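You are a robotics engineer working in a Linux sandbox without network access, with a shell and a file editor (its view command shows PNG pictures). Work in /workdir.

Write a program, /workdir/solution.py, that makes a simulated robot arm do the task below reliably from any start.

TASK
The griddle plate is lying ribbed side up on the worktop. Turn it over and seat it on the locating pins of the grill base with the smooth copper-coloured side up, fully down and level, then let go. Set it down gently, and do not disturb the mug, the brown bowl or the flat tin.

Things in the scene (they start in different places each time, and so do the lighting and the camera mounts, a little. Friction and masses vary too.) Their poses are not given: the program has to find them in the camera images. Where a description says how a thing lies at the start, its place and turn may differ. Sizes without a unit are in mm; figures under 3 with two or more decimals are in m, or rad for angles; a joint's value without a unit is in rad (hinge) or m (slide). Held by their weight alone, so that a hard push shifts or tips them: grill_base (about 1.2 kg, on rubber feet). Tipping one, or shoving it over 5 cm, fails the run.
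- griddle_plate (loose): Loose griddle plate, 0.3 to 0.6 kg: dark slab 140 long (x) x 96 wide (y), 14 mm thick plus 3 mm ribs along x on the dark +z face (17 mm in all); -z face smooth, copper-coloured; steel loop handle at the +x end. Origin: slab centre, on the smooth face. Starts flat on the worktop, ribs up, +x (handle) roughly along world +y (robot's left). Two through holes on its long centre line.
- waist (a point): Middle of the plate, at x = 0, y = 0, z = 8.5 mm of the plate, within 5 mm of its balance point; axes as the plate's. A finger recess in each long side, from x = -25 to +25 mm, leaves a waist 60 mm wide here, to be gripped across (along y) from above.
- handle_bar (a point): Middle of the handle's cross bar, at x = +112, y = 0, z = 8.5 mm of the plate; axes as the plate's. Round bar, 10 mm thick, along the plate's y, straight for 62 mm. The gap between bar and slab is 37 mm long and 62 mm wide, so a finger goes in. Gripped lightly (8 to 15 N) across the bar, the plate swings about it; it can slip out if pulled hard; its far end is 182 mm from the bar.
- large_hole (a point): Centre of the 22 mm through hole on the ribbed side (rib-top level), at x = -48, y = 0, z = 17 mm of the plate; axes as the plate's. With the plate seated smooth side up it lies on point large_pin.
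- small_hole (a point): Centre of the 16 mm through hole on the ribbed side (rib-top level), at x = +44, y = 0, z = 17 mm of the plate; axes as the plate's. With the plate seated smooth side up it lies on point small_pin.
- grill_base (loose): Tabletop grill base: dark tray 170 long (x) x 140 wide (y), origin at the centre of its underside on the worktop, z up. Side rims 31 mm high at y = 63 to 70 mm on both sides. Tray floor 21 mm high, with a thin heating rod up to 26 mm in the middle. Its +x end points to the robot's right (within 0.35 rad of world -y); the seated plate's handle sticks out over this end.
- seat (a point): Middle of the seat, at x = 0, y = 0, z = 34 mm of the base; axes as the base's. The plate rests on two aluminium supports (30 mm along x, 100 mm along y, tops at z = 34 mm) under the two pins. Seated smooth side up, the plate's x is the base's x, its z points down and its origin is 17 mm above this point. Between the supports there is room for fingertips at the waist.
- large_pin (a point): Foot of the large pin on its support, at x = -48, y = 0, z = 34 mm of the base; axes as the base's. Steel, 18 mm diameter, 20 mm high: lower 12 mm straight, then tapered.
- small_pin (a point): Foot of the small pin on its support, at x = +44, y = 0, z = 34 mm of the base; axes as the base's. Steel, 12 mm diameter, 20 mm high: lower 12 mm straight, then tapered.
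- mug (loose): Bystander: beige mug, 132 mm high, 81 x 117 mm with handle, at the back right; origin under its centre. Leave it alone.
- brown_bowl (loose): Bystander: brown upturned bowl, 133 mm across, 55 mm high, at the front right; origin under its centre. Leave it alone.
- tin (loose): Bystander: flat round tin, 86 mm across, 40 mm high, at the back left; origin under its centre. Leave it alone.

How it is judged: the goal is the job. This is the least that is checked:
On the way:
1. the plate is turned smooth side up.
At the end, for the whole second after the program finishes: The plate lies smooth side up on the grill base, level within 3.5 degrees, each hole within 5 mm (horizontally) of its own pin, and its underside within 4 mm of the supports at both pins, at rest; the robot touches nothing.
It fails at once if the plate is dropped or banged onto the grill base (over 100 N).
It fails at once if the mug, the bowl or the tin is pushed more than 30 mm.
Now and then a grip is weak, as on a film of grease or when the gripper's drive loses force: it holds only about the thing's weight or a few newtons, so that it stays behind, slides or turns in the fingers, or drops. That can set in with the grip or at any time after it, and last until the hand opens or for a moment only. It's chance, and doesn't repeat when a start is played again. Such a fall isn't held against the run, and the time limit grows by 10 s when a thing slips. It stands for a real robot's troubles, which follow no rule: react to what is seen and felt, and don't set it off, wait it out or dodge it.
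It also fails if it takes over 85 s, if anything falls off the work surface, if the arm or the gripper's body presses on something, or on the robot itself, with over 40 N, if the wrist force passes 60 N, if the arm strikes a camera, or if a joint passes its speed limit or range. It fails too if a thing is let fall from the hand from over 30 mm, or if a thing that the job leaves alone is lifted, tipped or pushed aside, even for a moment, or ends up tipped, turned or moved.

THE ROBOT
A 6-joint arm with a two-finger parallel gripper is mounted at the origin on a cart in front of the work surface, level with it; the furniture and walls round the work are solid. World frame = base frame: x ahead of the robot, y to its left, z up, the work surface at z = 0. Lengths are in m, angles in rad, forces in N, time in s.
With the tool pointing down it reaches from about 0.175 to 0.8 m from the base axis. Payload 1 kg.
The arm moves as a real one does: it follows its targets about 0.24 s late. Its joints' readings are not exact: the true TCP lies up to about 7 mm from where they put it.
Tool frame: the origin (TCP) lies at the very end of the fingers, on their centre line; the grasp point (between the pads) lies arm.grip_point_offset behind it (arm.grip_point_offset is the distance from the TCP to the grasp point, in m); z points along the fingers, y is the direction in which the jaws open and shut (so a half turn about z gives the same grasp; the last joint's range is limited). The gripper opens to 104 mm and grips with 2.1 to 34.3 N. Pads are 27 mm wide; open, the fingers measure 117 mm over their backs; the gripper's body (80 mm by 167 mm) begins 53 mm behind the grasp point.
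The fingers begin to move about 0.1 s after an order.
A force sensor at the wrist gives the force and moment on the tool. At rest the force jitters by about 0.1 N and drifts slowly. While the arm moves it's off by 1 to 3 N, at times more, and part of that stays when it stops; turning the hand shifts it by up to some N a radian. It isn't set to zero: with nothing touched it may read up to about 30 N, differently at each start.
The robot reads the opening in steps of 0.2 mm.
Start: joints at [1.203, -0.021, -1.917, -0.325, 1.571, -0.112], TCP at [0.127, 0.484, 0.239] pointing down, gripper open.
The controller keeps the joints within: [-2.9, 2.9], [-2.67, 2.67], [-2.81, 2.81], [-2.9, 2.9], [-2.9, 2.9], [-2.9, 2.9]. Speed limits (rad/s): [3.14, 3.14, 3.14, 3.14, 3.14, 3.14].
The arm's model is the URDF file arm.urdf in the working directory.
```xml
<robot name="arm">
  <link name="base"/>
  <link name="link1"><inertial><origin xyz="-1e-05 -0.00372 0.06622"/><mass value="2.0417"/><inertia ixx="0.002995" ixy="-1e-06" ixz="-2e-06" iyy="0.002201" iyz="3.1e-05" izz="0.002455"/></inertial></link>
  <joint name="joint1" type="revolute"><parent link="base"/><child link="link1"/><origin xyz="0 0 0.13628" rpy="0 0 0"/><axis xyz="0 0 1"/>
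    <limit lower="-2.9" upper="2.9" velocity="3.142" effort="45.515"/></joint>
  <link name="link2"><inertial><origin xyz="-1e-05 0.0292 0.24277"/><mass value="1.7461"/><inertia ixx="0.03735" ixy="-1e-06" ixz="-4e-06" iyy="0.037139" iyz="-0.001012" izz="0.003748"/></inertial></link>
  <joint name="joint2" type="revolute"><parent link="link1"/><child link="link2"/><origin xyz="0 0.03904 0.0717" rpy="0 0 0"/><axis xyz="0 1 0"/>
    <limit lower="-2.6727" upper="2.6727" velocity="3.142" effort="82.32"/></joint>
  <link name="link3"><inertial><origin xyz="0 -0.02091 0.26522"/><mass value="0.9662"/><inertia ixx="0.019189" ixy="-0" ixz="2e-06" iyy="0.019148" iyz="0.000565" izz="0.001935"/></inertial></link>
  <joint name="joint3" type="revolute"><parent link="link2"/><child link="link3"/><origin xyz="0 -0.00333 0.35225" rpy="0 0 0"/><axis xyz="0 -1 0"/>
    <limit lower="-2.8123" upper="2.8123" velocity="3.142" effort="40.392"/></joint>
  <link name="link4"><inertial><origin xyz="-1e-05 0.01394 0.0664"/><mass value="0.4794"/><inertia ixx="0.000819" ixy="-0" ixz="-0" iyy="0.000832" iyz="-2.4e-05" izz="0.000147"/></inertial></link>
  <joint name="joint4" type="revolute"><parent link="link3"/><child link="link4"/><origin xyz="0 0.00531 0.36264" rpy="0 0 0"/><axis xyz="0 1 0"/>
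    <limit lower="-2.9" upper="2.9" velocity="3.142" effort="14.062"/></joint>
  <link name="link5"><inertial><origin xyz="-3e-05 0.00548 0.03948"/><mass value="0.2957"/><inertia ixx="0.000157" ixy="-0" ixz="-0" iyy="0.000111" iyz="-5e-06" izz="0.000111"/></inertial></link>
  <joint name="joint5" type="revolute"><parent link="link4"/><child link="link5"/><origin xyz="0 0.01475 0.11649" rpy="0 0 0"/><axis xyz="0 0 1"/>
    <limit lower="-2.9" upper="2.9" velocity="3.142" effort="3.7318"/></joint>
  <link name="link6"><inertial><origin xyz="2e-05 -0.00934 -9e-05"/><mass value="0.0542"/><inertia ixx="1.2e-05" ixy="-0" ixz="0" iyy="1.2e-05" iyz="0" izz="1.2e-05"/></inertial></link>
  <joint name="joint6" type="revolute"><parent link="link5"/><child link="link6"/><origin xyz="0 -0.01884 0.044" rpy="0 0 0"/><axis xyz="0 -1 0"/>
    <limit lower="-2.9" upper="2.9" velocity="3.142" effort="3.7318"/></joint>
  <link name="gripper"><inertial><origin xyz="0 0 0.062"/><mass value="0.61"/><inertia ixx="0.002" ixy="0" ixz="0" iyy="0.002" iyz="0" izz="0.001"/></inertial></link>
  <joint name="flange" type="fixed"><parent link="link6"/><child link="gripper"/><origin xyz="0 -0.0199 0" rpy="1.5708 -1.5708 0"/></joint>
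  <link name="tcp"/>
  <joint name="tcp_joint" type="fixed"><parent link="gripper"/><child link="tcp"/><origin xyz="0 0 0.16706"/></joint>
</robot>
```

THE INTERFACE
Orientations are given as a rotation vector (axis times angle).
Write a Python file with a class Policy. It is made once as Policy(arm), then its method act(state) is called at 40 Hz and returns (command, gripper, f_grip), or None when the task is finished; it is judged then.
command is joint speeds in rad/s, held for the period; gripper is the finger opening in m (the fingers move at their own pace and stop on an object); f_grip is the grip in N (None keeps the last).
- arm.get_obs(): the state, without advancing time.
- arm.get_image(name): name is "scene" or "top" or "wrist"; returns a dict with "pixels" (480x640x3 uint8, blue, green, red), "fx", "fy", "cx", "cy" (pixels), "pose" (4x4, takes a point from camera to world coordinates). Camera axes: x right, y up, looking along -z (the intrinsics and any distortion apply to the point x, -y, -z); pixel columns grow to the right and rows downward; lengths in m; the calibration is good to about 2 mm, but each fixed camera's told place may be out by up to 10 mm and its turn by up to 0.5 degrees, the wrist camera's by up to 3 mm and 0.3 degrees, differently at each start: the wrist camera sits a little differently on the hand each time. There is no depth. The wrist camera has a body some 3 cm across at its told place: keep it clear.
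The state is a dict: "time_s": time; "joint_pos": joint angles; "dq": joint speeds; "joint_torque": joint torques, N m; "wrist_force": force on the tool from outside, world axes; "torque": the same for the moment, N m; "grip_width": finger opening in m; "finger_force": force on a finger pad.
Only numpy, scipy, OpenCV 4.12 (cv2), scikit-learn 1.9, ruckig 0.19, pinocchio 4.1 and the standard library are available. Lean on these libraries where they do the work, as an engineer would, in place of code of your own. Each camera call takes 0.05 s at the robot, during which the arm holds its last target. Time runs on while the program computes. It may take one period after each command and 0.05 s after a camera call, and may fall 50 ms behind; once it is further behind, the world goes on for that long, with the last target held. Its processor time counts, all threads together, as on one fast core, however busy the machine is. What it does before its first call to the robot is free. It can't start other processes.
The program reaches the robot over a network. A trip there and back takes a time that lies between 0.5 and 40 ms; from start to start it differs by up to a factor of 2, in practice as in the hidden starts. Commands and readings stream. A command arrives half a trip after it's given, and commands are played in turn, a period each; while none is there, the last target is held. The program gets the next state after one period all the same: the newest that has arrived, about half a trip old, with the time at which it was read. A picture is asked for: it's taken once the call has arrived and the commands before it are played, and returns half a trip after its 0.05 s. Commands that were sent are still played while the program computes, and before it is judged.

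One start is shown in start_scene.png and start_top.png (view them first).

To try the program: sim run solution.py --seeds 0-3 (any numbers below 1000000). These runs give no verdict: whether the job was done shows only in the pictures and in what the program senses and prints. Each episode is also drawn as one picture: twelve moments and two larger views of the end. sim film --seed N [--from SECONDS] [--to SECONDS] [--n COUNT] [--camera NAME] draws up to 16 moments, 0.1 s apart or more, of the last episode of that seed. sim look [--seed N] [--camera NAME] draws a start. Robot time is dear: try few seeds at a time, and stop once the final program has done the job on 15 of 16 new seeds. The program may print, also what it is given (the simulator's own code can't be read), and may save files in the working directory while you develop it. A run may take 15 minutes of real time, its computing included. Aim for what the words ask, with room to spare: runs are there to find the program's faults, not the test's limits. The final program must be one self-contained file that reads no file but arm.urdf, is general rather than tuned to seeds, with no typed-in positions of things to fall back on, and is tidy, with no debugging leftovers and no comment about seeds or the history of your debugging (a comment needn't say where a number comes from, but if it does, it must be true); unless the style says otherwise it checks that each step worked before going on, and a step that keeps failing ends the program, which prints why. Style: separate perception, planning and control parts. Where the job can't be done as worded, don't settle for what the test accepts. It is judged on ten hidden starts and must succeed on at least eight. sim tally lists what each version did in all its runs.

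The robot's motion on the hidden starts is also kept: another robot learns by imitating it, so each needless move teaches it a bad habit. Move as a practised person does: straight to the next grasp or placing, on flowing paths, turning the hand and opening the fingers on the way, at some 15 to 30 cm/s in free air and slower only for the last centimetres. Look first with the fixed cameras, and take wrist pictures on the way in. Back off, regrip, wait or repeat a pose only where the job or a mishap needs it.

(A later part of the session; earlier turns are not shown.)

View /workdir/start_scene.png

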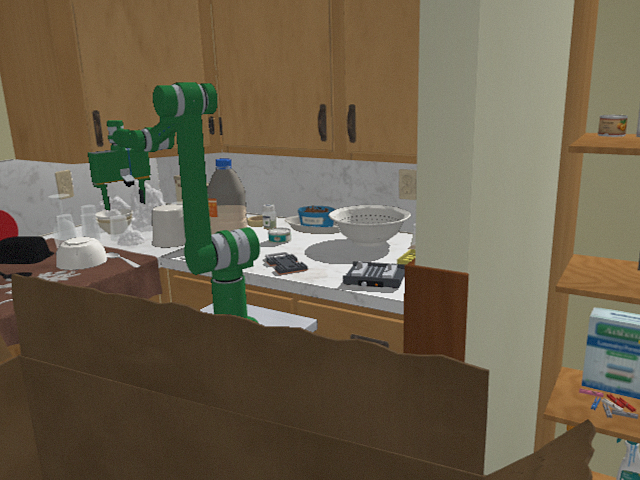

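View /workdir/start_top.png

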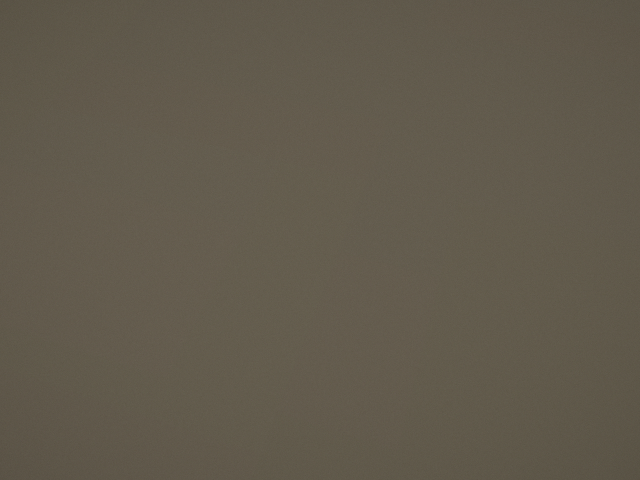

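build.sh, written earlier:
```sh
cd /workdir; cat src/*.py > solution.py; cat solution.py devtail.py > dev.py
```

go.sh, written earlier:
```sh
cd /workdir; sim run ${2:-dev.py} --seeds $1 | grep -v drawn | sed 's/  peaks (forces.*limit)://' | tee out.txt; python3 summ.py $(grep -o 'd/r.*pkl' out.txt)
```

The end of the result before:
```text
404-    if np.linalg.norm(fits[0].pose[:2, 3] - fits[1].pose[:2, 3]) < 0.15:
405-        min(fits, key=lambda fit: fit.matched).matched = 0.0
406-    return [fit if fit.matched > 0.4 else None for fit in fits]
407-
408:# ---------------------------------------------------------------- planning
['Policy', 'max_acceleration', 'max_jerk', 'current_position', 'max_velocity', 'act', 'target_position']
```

```bash
cd /workdir && echo >> src/b_perc.py && sh build.sh && grep -n -B3 -- '# -----' solution.py | cut -c1-60; sim run solution.py --seeds 100-103
```

```text
17-
18-cv2.setNumThreads(1)
19-
20:# -------------------------------------------------------
--
70-    return np.array([(x, y, z) for x in xs for y in ys fo
71-
72-
73:# -------------------------------------------------------
--
406-    return [fit if fit.matched > 0.4 else None for fit i
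407-
408-
409:# ------------------------------------------------------
--
537-        return self.place(first + progress * (np.pi - fi
538-
539-
540:# ------------------------------------------------------
--
746-        yield from self.wait(0.2)
747-
748-
749:# ------------------------------------------------------
seed 100: ran (19.4 s)
  peaks (forces smoothed over 0.04 s; joint_speed as a share of its limit): {'wrist_N': 9.98, 'joint_speed': 0.56}
  printed:
    The plate is seated.
seed 101: ran (18.71 s, 0.06 s of it while the program computed)
  peaks (forces smoothed over 0.04 s; joint_speed as a share of its limit): {'wrist_N': 10.85, 'joint_speed': 0.45}
  printed:
    The plate is seated.
seed 102: ran (23.25 s, 0.07 s of it while the program computed)
  peaks (forces smoothed over 0.04 s; joint_speed as a share of its limit): {'wrist_N': 13.72, 'joint_speed': 0.58}
  printed:
    At 12.4 s the plate slipped out of the hand.
    The plate is seated.
seed 103: ran (18.62 s, 0.06 s of it while the program computed)
  peaks (forces smoothed over 0.04 s; joint_speed as a share of its limit): {'wrist_N': 12.52, 'joint_speed': 0.57}
  printed:
    The plate is seated.
seed 100 drawn, picture: /workdir/pics/film_35_100.png
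seed 101 drawn, picture: /workdir/pics/film_35_101.png
seed 102 drawn, picture: /workdir/pics/film_35_102.png
seed 103 drawn, picture: /workdir/pics/film_35_103.png
4 run
```

View /workdir/pics/film_35_102.png

View /workdir/pics/film_35_100.png

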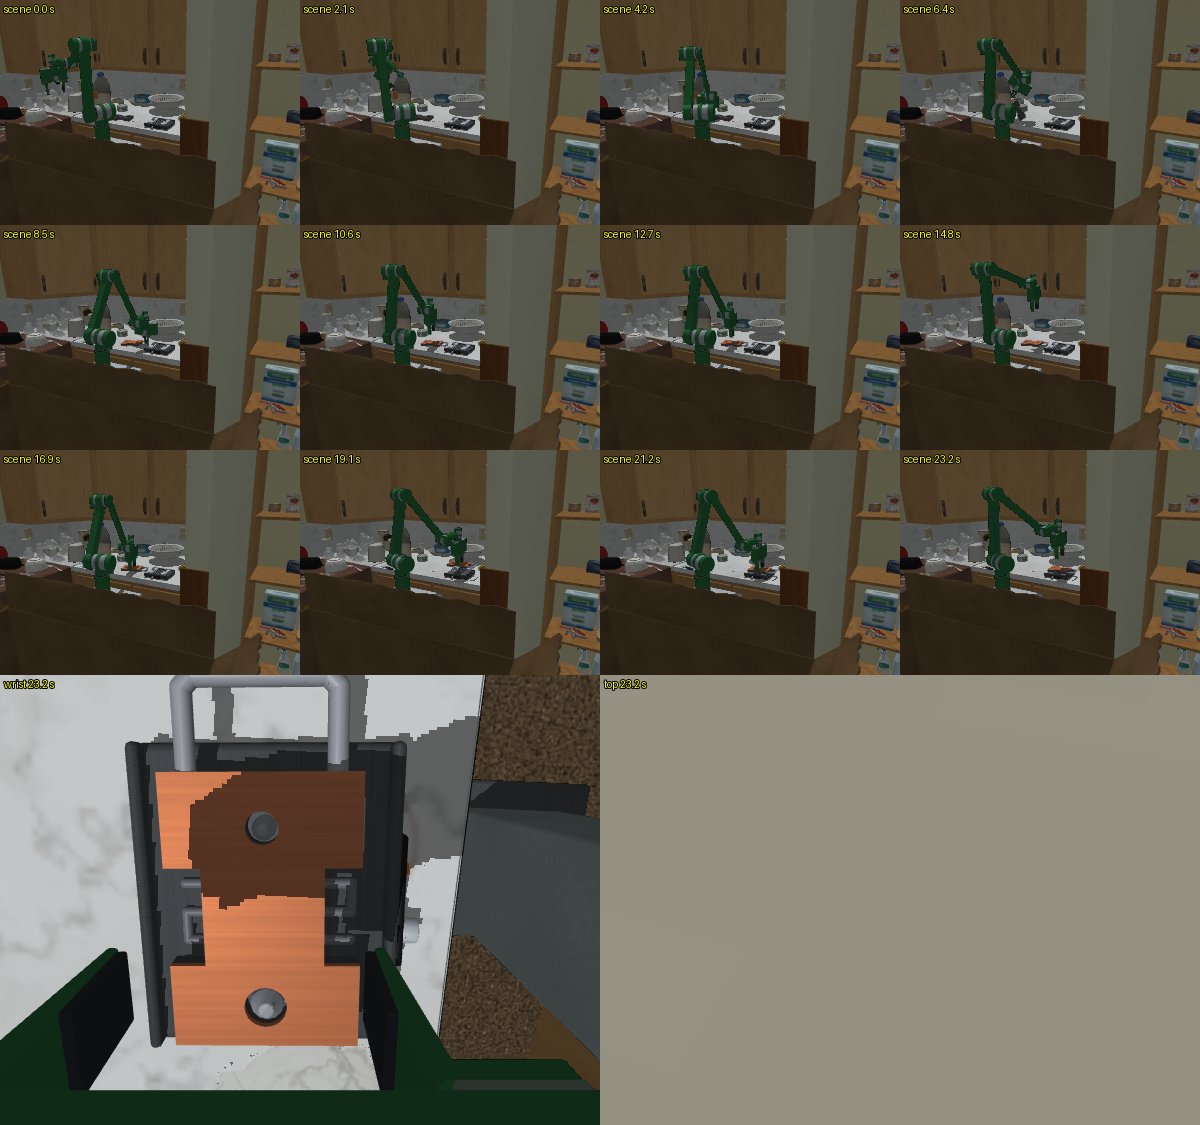

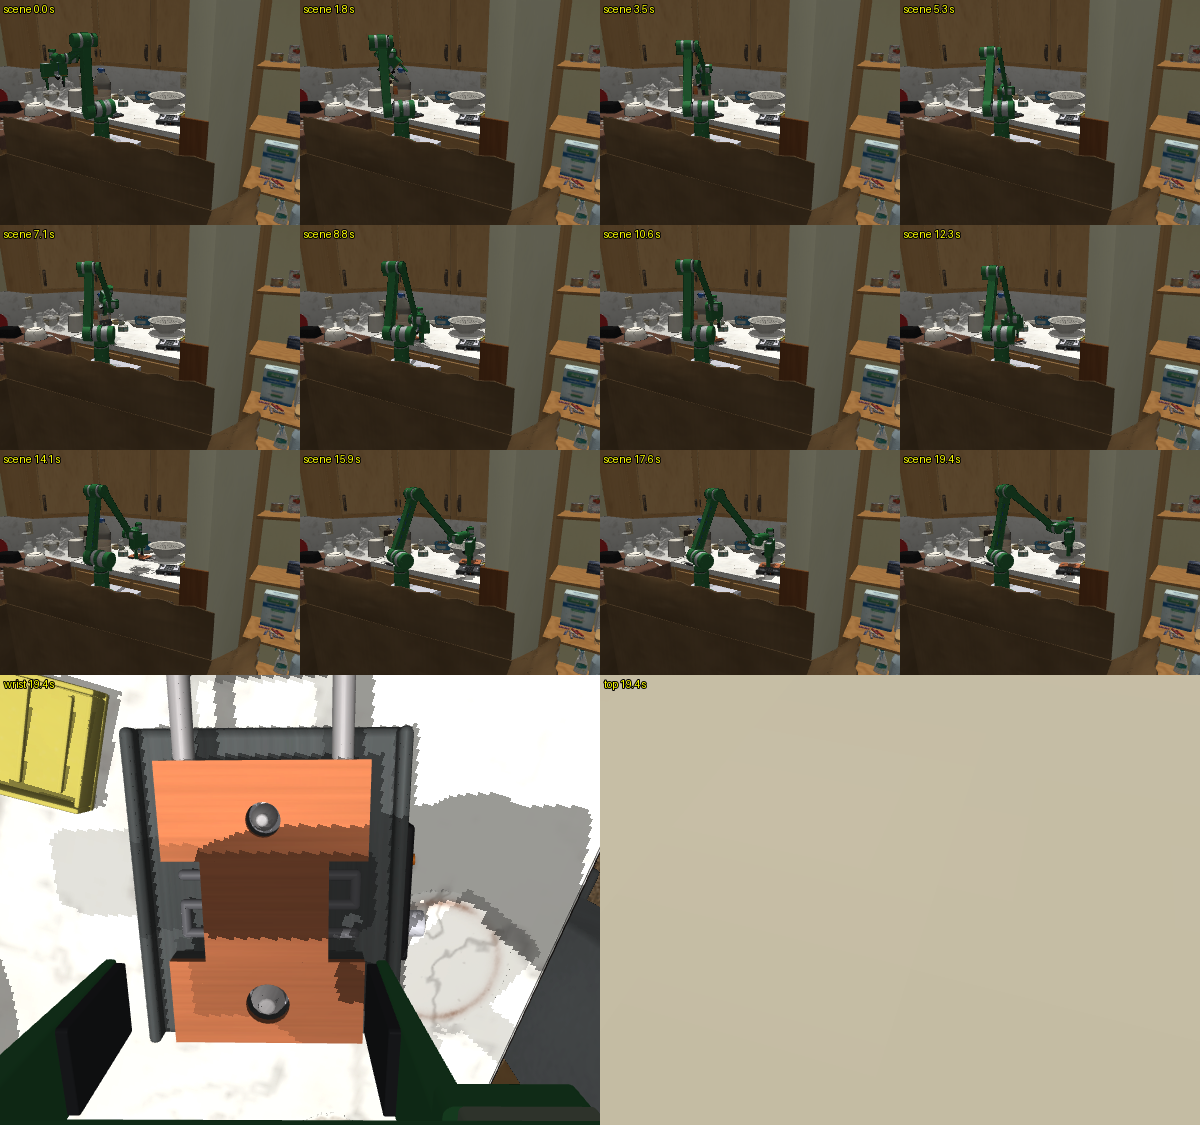

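```bash
cd /workdir && sim run solution.py --seeds 104-109 | sed 's/  peaks (forces.*limit)://'; sim tally | tail -2
```

```text
seed 104: ran (18.18 s)
 {'wrist_N': 13.36, 'joint_speed': 0.58}
  printed:
    The plate is seated.
seed 105: ran (20.06 s, 0.1 s of it while the program computed)
 {'wrist_N': 12.64, 'joint_speed': 0.45}
  printed:
    The plate is seated.
seed 106: ran (6.25 s, 0.06 s of it while the program computed)
 {'wrist_N': 40.79, 'joint_speed': 0.46}
  printed:
    At 4.7 s the hand ran into something.
    Giving up: the hand ran into something.
seed 107: ran (20.53 s)
 {'wrist_N': 9.92, 'joint_speed': 0.57}
  printed:
    The plate is seated.
seed 108: ran (18.87 s, 0.06 s of it while the program computed)
 {'wrist_N': 9.18, 'joint_speed': 0.56}
  printed:
    The plate is seated.
seed 109: ran (19.12 s)
 {'wrist_N': 9.76, 'joint_speed': 0.44}
  printed:
    The plate is seated.
seed 104 drawn, picture: /workdir/pics/film_41_104.png
seed 105 drawn, picture: /workdir/pics/film_41_105.png
seed 106 drawn, picture: /workdir/pics/film_41_106.png
seed 107 drawn, picture: /workdir/pics/film_41_107.png
seed 108 drawn, picture: /workdir/pics/film_41_108.png
seed 109 drawn, picture: /workdir/pics/film_41_109.png
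6 run
version 16, dev_inj.py: 3 runs, on seeds 3,5-6; peak wrist force 16 N, highest fall 20 mm, largest shift of a thing to be left alone 6 mm
version 17, solution.py as it stands: 10 runs, on seeds 100-109; peak wrist force 41 N, highest fall 1 mm, largest shift of a thing to be left alone 0 mm
```

View /workdir/pics/film_41_106.png

```bash
cd /workdir && sim film --seed 106 --from 1.0 --to 5.0 --n 16 --camera wrist; cat devtail.py show.py
```

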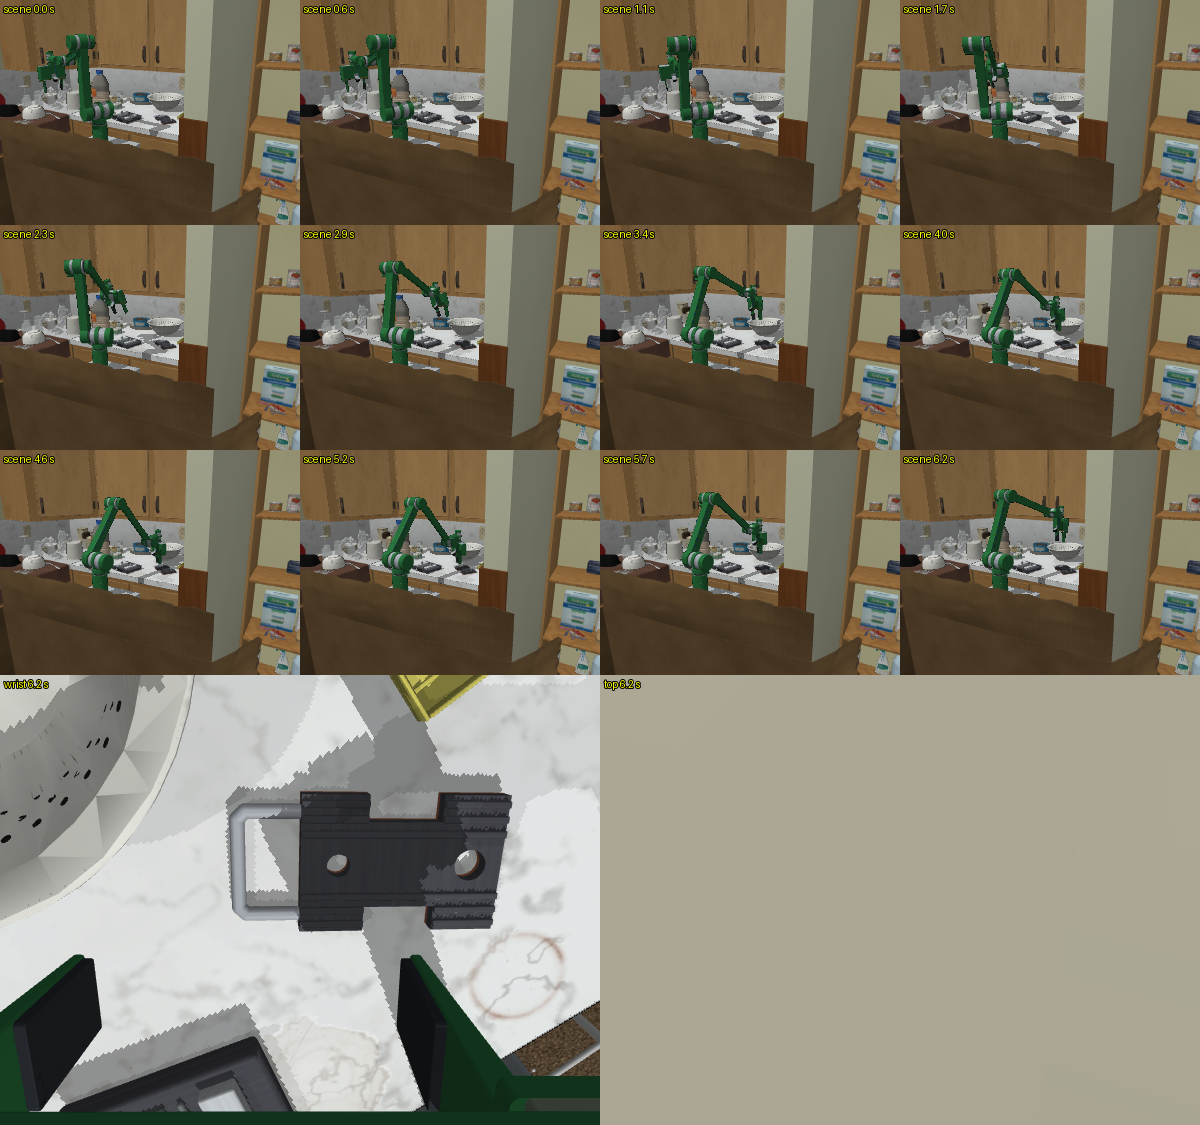

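```text
picture: /workdir/pics/part_0_106.png

import pickle,os,sys,time
PEEK=[]; INJ=[]
_P=Policy; _refine=refine; _FITS=[]; _S={}
def _tag():
    g=_S['p'].commands; n=[]
    while g is not None and hasattr(g,'gi_code'): n.append(g.gi_code.co_name); g=g.gi_yieldfrom
    n=[x for x in n if x not in('run','wait','tick','during','find')]; return n[-1] if n else ''
def refine(views,shape,guess,spread,slack=10*MM):
    f=_refine(views,shape,guess,spread,slack); nm='base' if shape is BASE else 'ribs' if shape is RIBS_UP else 'copper'
    _FITS.append((len(_S['p'].ims)-1,nm,f.pose,guess,f.matched,f.seen,views[-1].pose)); return f
class _Arm:
    def __init__(s,a,p): s.a=a; s.p=p
    def get_image(s,n):
        im=s.a.get_image(n); d=dict(im); d.update(st=s.p.motion.state,name=n,tag=s.p.log[-1][0] if s.p.log else ''); s.p.ims.append(d); return im
class Policy(_P):
    def __init__(s,arm): _P.__init__(s,_Arm(arm,s)); s.ims=[]; s.log=[]; _S['p']=s
    def act(s,st):
        try: r=_P.act(s,st)
        except Exception:
            import traceback; print(traceback.format_exc()); r=None
        if PEEK and _tag()=='turn_over' and s.motion.strokes and s.motion.held_width and s.motion.strokes[-1].progress>PEEK[0]: PEEK.pop(0); s.arm.get_image('wrist')
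        if r is not None and INJ:
            tag,delay,mode=INJ[0]; t=st['time_s']
            if 't0' not in _S and _tag()==tag and s.motion.held_width: _S['t0']=t; _S['w']=s.motion.held_width
            if 't0' in _S and t>_S['t0']+delay:
                if r[1]>0: INJ.pop(0); del _S['t0']
                elif mode=='weak': r=(r[0],r[1],2.1)
                elif t<_S['t0']+delay+.4: r=(r[0],_S['w']+.006,r[2])
        s.log.append((_tag(),st,s.motion.target,s.motion.hand,s.motion.lag.hand))
        if r is None:
            f='d/r%d_%d.pkl'%(len(os.listdir('d')),int(abs(s.log[0][1]['wrist_force'][0])*100)); print(f,'end %.1f'%st['time_s']); pickle.dump((s.ims,s.log,_FITS),open(f,'wb'))
        return r
import sys,pickle
from solution import *
np.set_printoptions(precision=1,suppress=True,linewidth=220,floatmode='fixed')
SH=dict(base=BASE,ribs=RIBS_UP,copper=COPPER_UP)
def desc(T): return '%7.1f %7.1f %5.1f yaw %7.2f tilt %5.2f %5.2f'%(*T[:3,3]*1e3,np.degrees(yaw_of(T)),*np.degrees(T[:2,2]))
if __name__=='__main__':
  W=[]
  for fn in [a for a in sys.argv[1:] if a.endswith('pkl')]:
    I,L,F=pickle.load(open(fn,'rb')); print(fn)
    for k,im in enumerate(I):
      o=im['pixels'].copy(); v=View(im); fs=[f for f in F if np.allclose(f[6][:3,:3],v.pose[:3,:3],atol=1e-9) and np.allclose(f[6],v.pose,atol=.006)]
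      if fs: v.pose=fs[0][6]; v.eye=v.pose[:3,3]
      if len(fs)>6: fs=sorted(fs,key=lambda f:-f[4])[:2]+fs[-2:]
      for _,nm,T,G,m,se,_ in fs:
        print(' %2d %5.2f %-6s %-12s %-6s'%(k,im['st']['time_s'],im['name'],im['tag'],nm),desc(T),'m %.2f s %.2f'%(m,se),'moved',(T[:3,3]-G[:3,3])*1e3)
        for p in v.project(SH[nm].silhouette(T,v.eye)[0]): cv2.circle(o,tuple((np.clip(p,-999,999)*16).astype(int).tolist()),16,(0,255,0) if m>.55 else (0,0,255),-1,cv2.LINE_AA,4)
      if k!=1: W.append(cv2.putText(o,'%s %.2f'%(im['tag'],im['st']['time_s']),(5,20),0,.6,(0,0,255),2))
    while len(W)%4: W.append(W[0]*0)
  o=np.vstack([np.hstack(W[i:i+4]) for i in range(0,len(W),4)]); cv2.imwrite('t.png',cv2.resize(o,None,fx=.75,fy=.75,interpolation=cv2.INTER_AREA))
  a=[a for a in sys.argv[1:] if not a.endswith('pkl')]
  if a:
    t0,t1,k=float(a[0]),float(a[1]),int(a[2]); L=[l for l in L if t0<=l[1]['time_s']<=t1]; F0=L[0][1]['wrist_force']
    for i in range(0,len(L),k):
      tag,st,tg,h,lg=L[i]; j=max(i-2,0); sp=np.linalg.norm(h[:3]-L[j][3][:3])/max(st['time_s']-L[j][1]['time_s'],1e-3)
      print('%-10s %.2f'%(tag[:10],st['time_s']),h[:3]*1e3,np.degrees(h[3:]),'v %3.0f'%(sp*1e3),'dr',(h-lg)[:3]*1e3,'F',st['wrist_force']-F0,'w %.1f %.1f'%(st['grip_width']*1e3,st['finger_force']))
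```

View /workdir/pics/part_0_106.png

```bash
cd /workdir && sh go.sh 106; python3 show.py $(grep -o 'd/r.*pkl' out.txt) 3 6.5 3; sim --help; sim look --help
```

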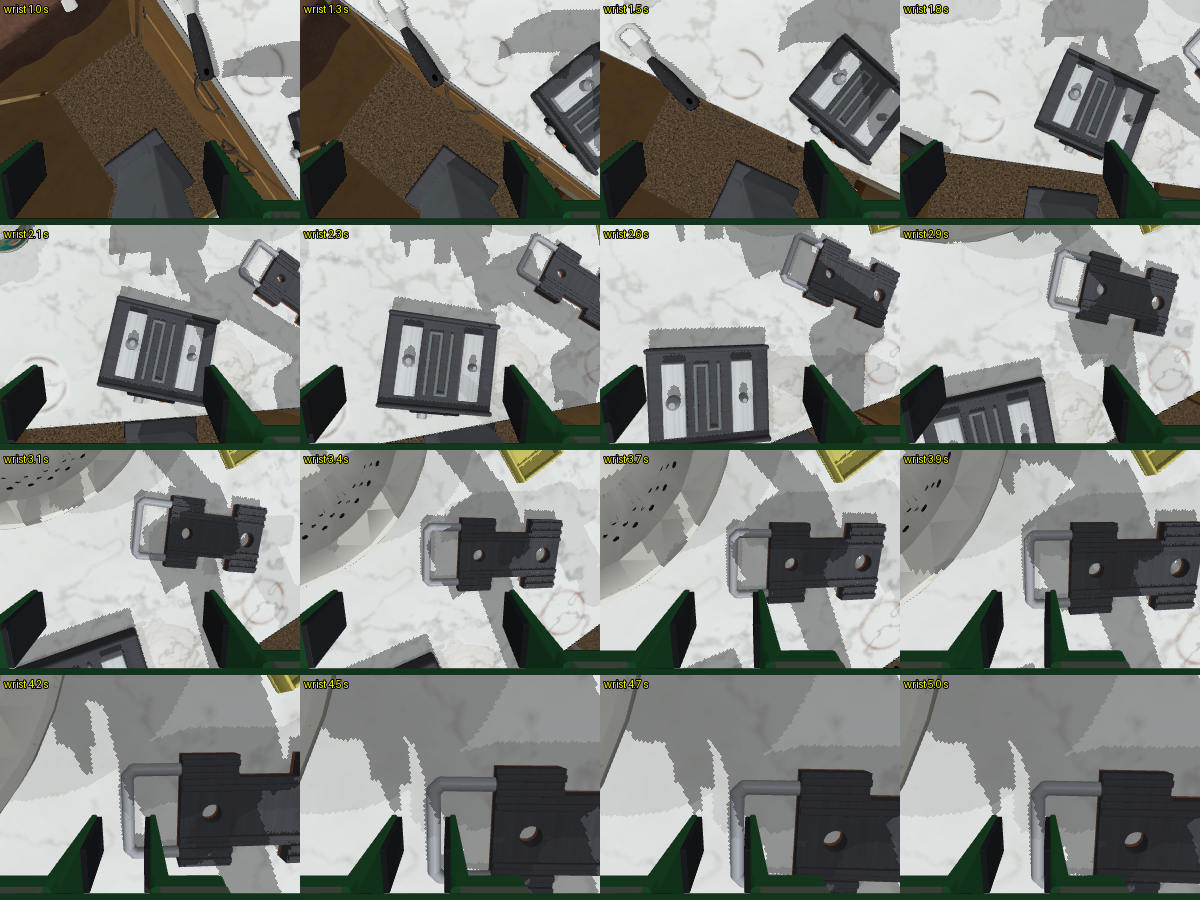

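```text
seed 106: ran (6.19 s)
 {'wrist_N': 40.76, 'joint_speed': 0.46}
  printed:
    At 4.7 s the hand ran into something.
    Giving up: the hand ran into something.
    d/r31_122.pkl end 6.1
1 run
d/r31_122.pkl
  0  0.00 scene               ribs     577.5   -97.4  -0.9 yaw   56.44 tilt  0.08  0.06 m 0.66 s 1.00 moved [ 3.5  6.6 -0.9]
  0  0.00 scene               base     478.2   167.8  -0.4 yaw -104.77 tilt  0.03 -0.05 m 0.69 s 0.98 moved [ 0.2  3.8 -0.4]
  2  1.90 wrist  find_things  base     458.3   153.8  -4.4 yaw -103.58 tilt -0.00  0.01 m 1.00 s 0.86 moved [ 0.1 -2.1 -4.4]
  3  3.23 wrist  take_bar     ribs     558.1  -107.6  -3.9 yaw   54.51 tilt  0.03 -0.10 m 0.86 s 1.00 moved [-3.4 -2.3 -3.9]
take_bar   3.00 [597.3  44.4 176.5] [-26.4  -5.0 -11.8] v   0 dr [1.2 1.7 2.9] F [0.0 0.0 0.0] w 103.7 0.0
take_bar   3.08 [609.9  29.8 172.2] [-28.6  -3.7 -12.0] v 260 dr [1.2 0.7 2.9] F [ 0.7 -1.9  1.8] w 103.7 0.0
take_bar   3.15 [620.4  15.4 168.4] [-30.5  -2.7 -12.3] v 239 dr [ 1.1 -2.3  2.9] F [-0.1 -2.4 -0.2] w 103.7 0.0
find_again 3.23 [628.0   7.1 164.4] [-31.8  -1.8 -12.1] v 149 dr [ 0.9 -2.1  2.7] F [-0.6  0.5 -1.1] w 103.7 0.0
take_bar   3.35 [635.2  -1.2 156.3] [-33.0  -0.9 -11.9] v  94 dr [ 0.6 -2.3  2.8] F [-0.9 -0.1  0.4] w 103.7 0.0
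take_bar   3.42 [637.5  -2.9 150.9] [-33.4  -0.7 -11.5] v  82 dr [ 0.7 -1.8  2.7] F [-1.2 -0.7 -0.5] w 97.6 0.0
take_bar   3.50 [640.0  -3.8 145.0] [-33.5  -0.7 -10.9] v  87 dr [ 2.1 -1.2  3.9] F [0.3 0.4 0.8] w 79.4 0.0
take_bar   3.58 [640.0  -4.5 136.1] [-33.7  -0.7 -10.2] v 127 dr [ 2.5 -0.5  3.9] F [-0.5  0.4  1.0] w 58.6 0.0
take_bar   3.65 [638.1  -5.1 125.2] [-33.9  -0.6  -9.4] v 152 dr [2.6 1.2 3.5] F [ 0.2 -0.9 -0.1] w 37.9 0.0
take_bar   3.73 [634.9  -7.2 113.3] [-34.2  -0.5  -8.6] v 170 dr [2.8 2.1 3.2] F [-0.9  0.2 -0.8] w 30.0 0.0
take_bar   3.80 [631.8 -10.5 101.1] [-34.7  -0.5  -7.7] v 174 dr [3.0 1.5 3.0] F [-2.0 -0.6  0.8] w 28.4 0.0
take_bar   3.88 [629.4 -13.6  88.9] [-35.1  -0.5  -6.7] v 170 dr [3.0 0.3 2.9] F [ 0.5 -0.3 -0.5] w 28.1 0.0
take_bar   3.95 [628.0 -16.5  76.9] [-35.4  -0.5  -5.9] v 166 dr [ 3.0 -1.5  2.9] F [-0.9 -1.8  0.5] w 27.9 0.0
take_bar   4.03 [627.1 -16.7  64.8] [-35.5  -0.5  -4.8] v 161 dr [ 3.0 -1.0  2.9] F [-0.8 -1.4  0.7] w 27.9 0.0
take_bar   4.10 [626.7 -16.9  52.8] [-35.6  -0.5  -3.9] v 160 dr [ 3.0 -0.9  2.9] F [-2.9 -0.5  0.2] w 27.9 0.0
take_bar   4.17 [626.3 -17.2  41.0] [-35.6  -0.5  -2.9] v 156 dr [ 2.9 -0.9  2.9] F [-1.7 -1.4 -0.7] w 27.9 0.0
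take_bar   4.25 [626.0 -17.4  30.0] [-35.6  -0.4  -2.1] v 144 dr [ 2.7 -1.1  2.8] F [-0.4 -0.7 -0.2] w 27.9 0.0
take_bar   4.33 [626.6 -17.0  21.5] [-35.5  -0.5  -1.1] v 104 dr [ 3.3 -0.6  3.5] F [-5.7 -0.6  9.2] w 27.9 0.0
take_bar   4.40 [630.3 -16.9  19.7] [-35.1  -1.1   0.0] v  51 dr [ 7.1 -0.4  8.7] F [-11.0  -0.4  14.7] w 27.9 0.0
take_bar   4.47 [632.5 -16.3  18.6] [-35.0  -1.5   0.8] v  30 dr [ 9.3  0.1 12.3] F [-18.3  -0.5  21.3] w 27.9 0.0
take_bar   4.55 [633.7 -16.0  17.9] [-34.9  -1.8   1.3] v  17 dr [10.6  0.5 14.8] F [-21.0  -0.3  23.7] w 27.9 0.0
take_bar   4.62 [634.4 -15.9  17.6] [-34.8  -1.9   1.5] v  11 dr [11.3  0.6 16.7] F [-24.6  -1.4  26.6] w 27.9 0.0
release    4.70 [635.0 -15.7  17.3] [-34.7  -2.0   1.8] v   9 dr [11.9  0.8 17.9] F [-28.7  -1.6  29.3] w 27.9 0.0
release    4.78 [635.3 -15.6  17.1] [-34.7  -2.1   1.9] v   4 dr [12.2  0.8 18.8] F [-28.6  -1.2  29.9] w 27.9 0.0
recover    4.85 [635.4 -15.6  17.1] [-34.7  -2.1   1.9] v   0 dr [12.2  0.9 18.5] F [-26.7  -1.1  29.1] w 27.9 0.0
recover    4.92 [635.3 -15.6  17.1] [-34.7  -2.1   1.9] v   1 dr [12.2  0.9 17.9] F [-24.9  -1.3  27.8] w 27.9 0.0
recover    5.00 [635.2 -15.6  17.2] [-34.8  -2.1   1.9] v   2 dr [12.1  0.9 17.4] F [-22.1  -0.9  26.5] w 27.9 0.0
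recover    5.08 [635.0 -15.5  17.3] [-34.9  -2.0   1.8] v   5 dr [11.8  1.0 16.8] F [-16.6  -0.8  23.2] w 27.9 0.0
recover    5.15 [634.5 -15.4  17.5] [-35.0  -1.8   1.7] v   8 dr [11.2  1.3 14.9] F [-9.7  0.6 19.2] w 27.9 0.0
recover    5.22 [632.7 -15.2  18.4] [-35.5  -1.5   1.1] v  31 dr [ 8.8  1.8 10.9] F [ 2.5 -0.5  6.1] w 27.9 0.0
recover    5.30 [628.0 -15.7  20.1] [-35.4  -0.5   0.2] v  72 dr [3.3 1.8 3.7] F [-1.7  0.7 -0.2] w 27.9 0.0
recover    5.38 [626.2 -17.1  28.3] [-35.4  -0.1  -0.2] v 132 dr [ 0.3  1.4 -1.0] F [-2.3  0.1 -1.1] w 27.9 0.0
recover    5.45 [627.9 -18.2  43.5] [-35.4  -0.1  -0.2] v 216 dr [ 0.4  1.4 -1.8] F [-2.1 -0.3 -1.9] w 27.9 0.0
recover    5.53 [630.3 -19.6  61.7] [-35.4  -0.2  -0.2] v 248 dr [ 0.9  1.3 -1.8] F [-3.2  1.7 -0.4] w 27.9 0.0
recover    5.60 [632.6 -21.0  81.0] [-35.4  -0.2  -0.1] v 262 dr [ 1.4  1.2 -1.9] F [-1.6  1.2 -0.1] w 27.9 0.0
recover    5.67 [634.8 -22.4 100.9] [-35.4  -0.2  -0.1] v 270 dr [ 1.6  1.2 -1.9] F [-2.8  1.1  1.5] w 27.9 0.0
recover    5.75 [637.0 -23.9 121.3] [-35.4  -0.2  -0.1] v 274 dr [ 1.9  1.2 -2.0] F [-0.9  0.2  0.5] w 27.9 0.0
recover    5.83 [639.2 -25.3 141.8] [-35.4  -0.2  -0.1] v 277 dr [ 2.0  1.1 -2.0] F [-1.8  0.2 -0.7] w 27.9 0.0
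recover    5.90 [641.4 -26.8 162.5] [-35.4  -0.2  -0.1] v 278 dr [ 2.2  1.1 -2.0] F [-1.7  0.4 -0.2] w 34.3 0.0
recover    5.97 [639.8 -30.4 178.8] [-34.9   0.1  -1.3] v 202 dr [-1.4 -1.0 -6.1] F [ -4.6  -2.6 -15.8] w 52.2 0.0
recover    6.05 [633.2 -30.0 181.4] [-34.9   2.0  -2.4] v  93 dr [ -9.8   0.6 -22.3] F [ -0.8   3.2 -27.9] w 73.1 0.0
usage: sim [-h] {run,look,film,tally} ...

positional arguments:
  {run,look,film,tally}

options:
  -h, --help            show this help message and exit
usage: sim look [-h] [--seed SEED] [--camera CAMERA]

options:
  -h, --help       show this help message and exit
  --seed SEED
  --camera CAMERA
Traceback (most recent call last):
  File "/workdir/summ.py", line 7, in <module>
    if nm=='close_on': ix=ix[ix<ix[0]+30]
                                ~~^^^
IndexError: index 0 is out of bounds for axis 0 with size 0
```

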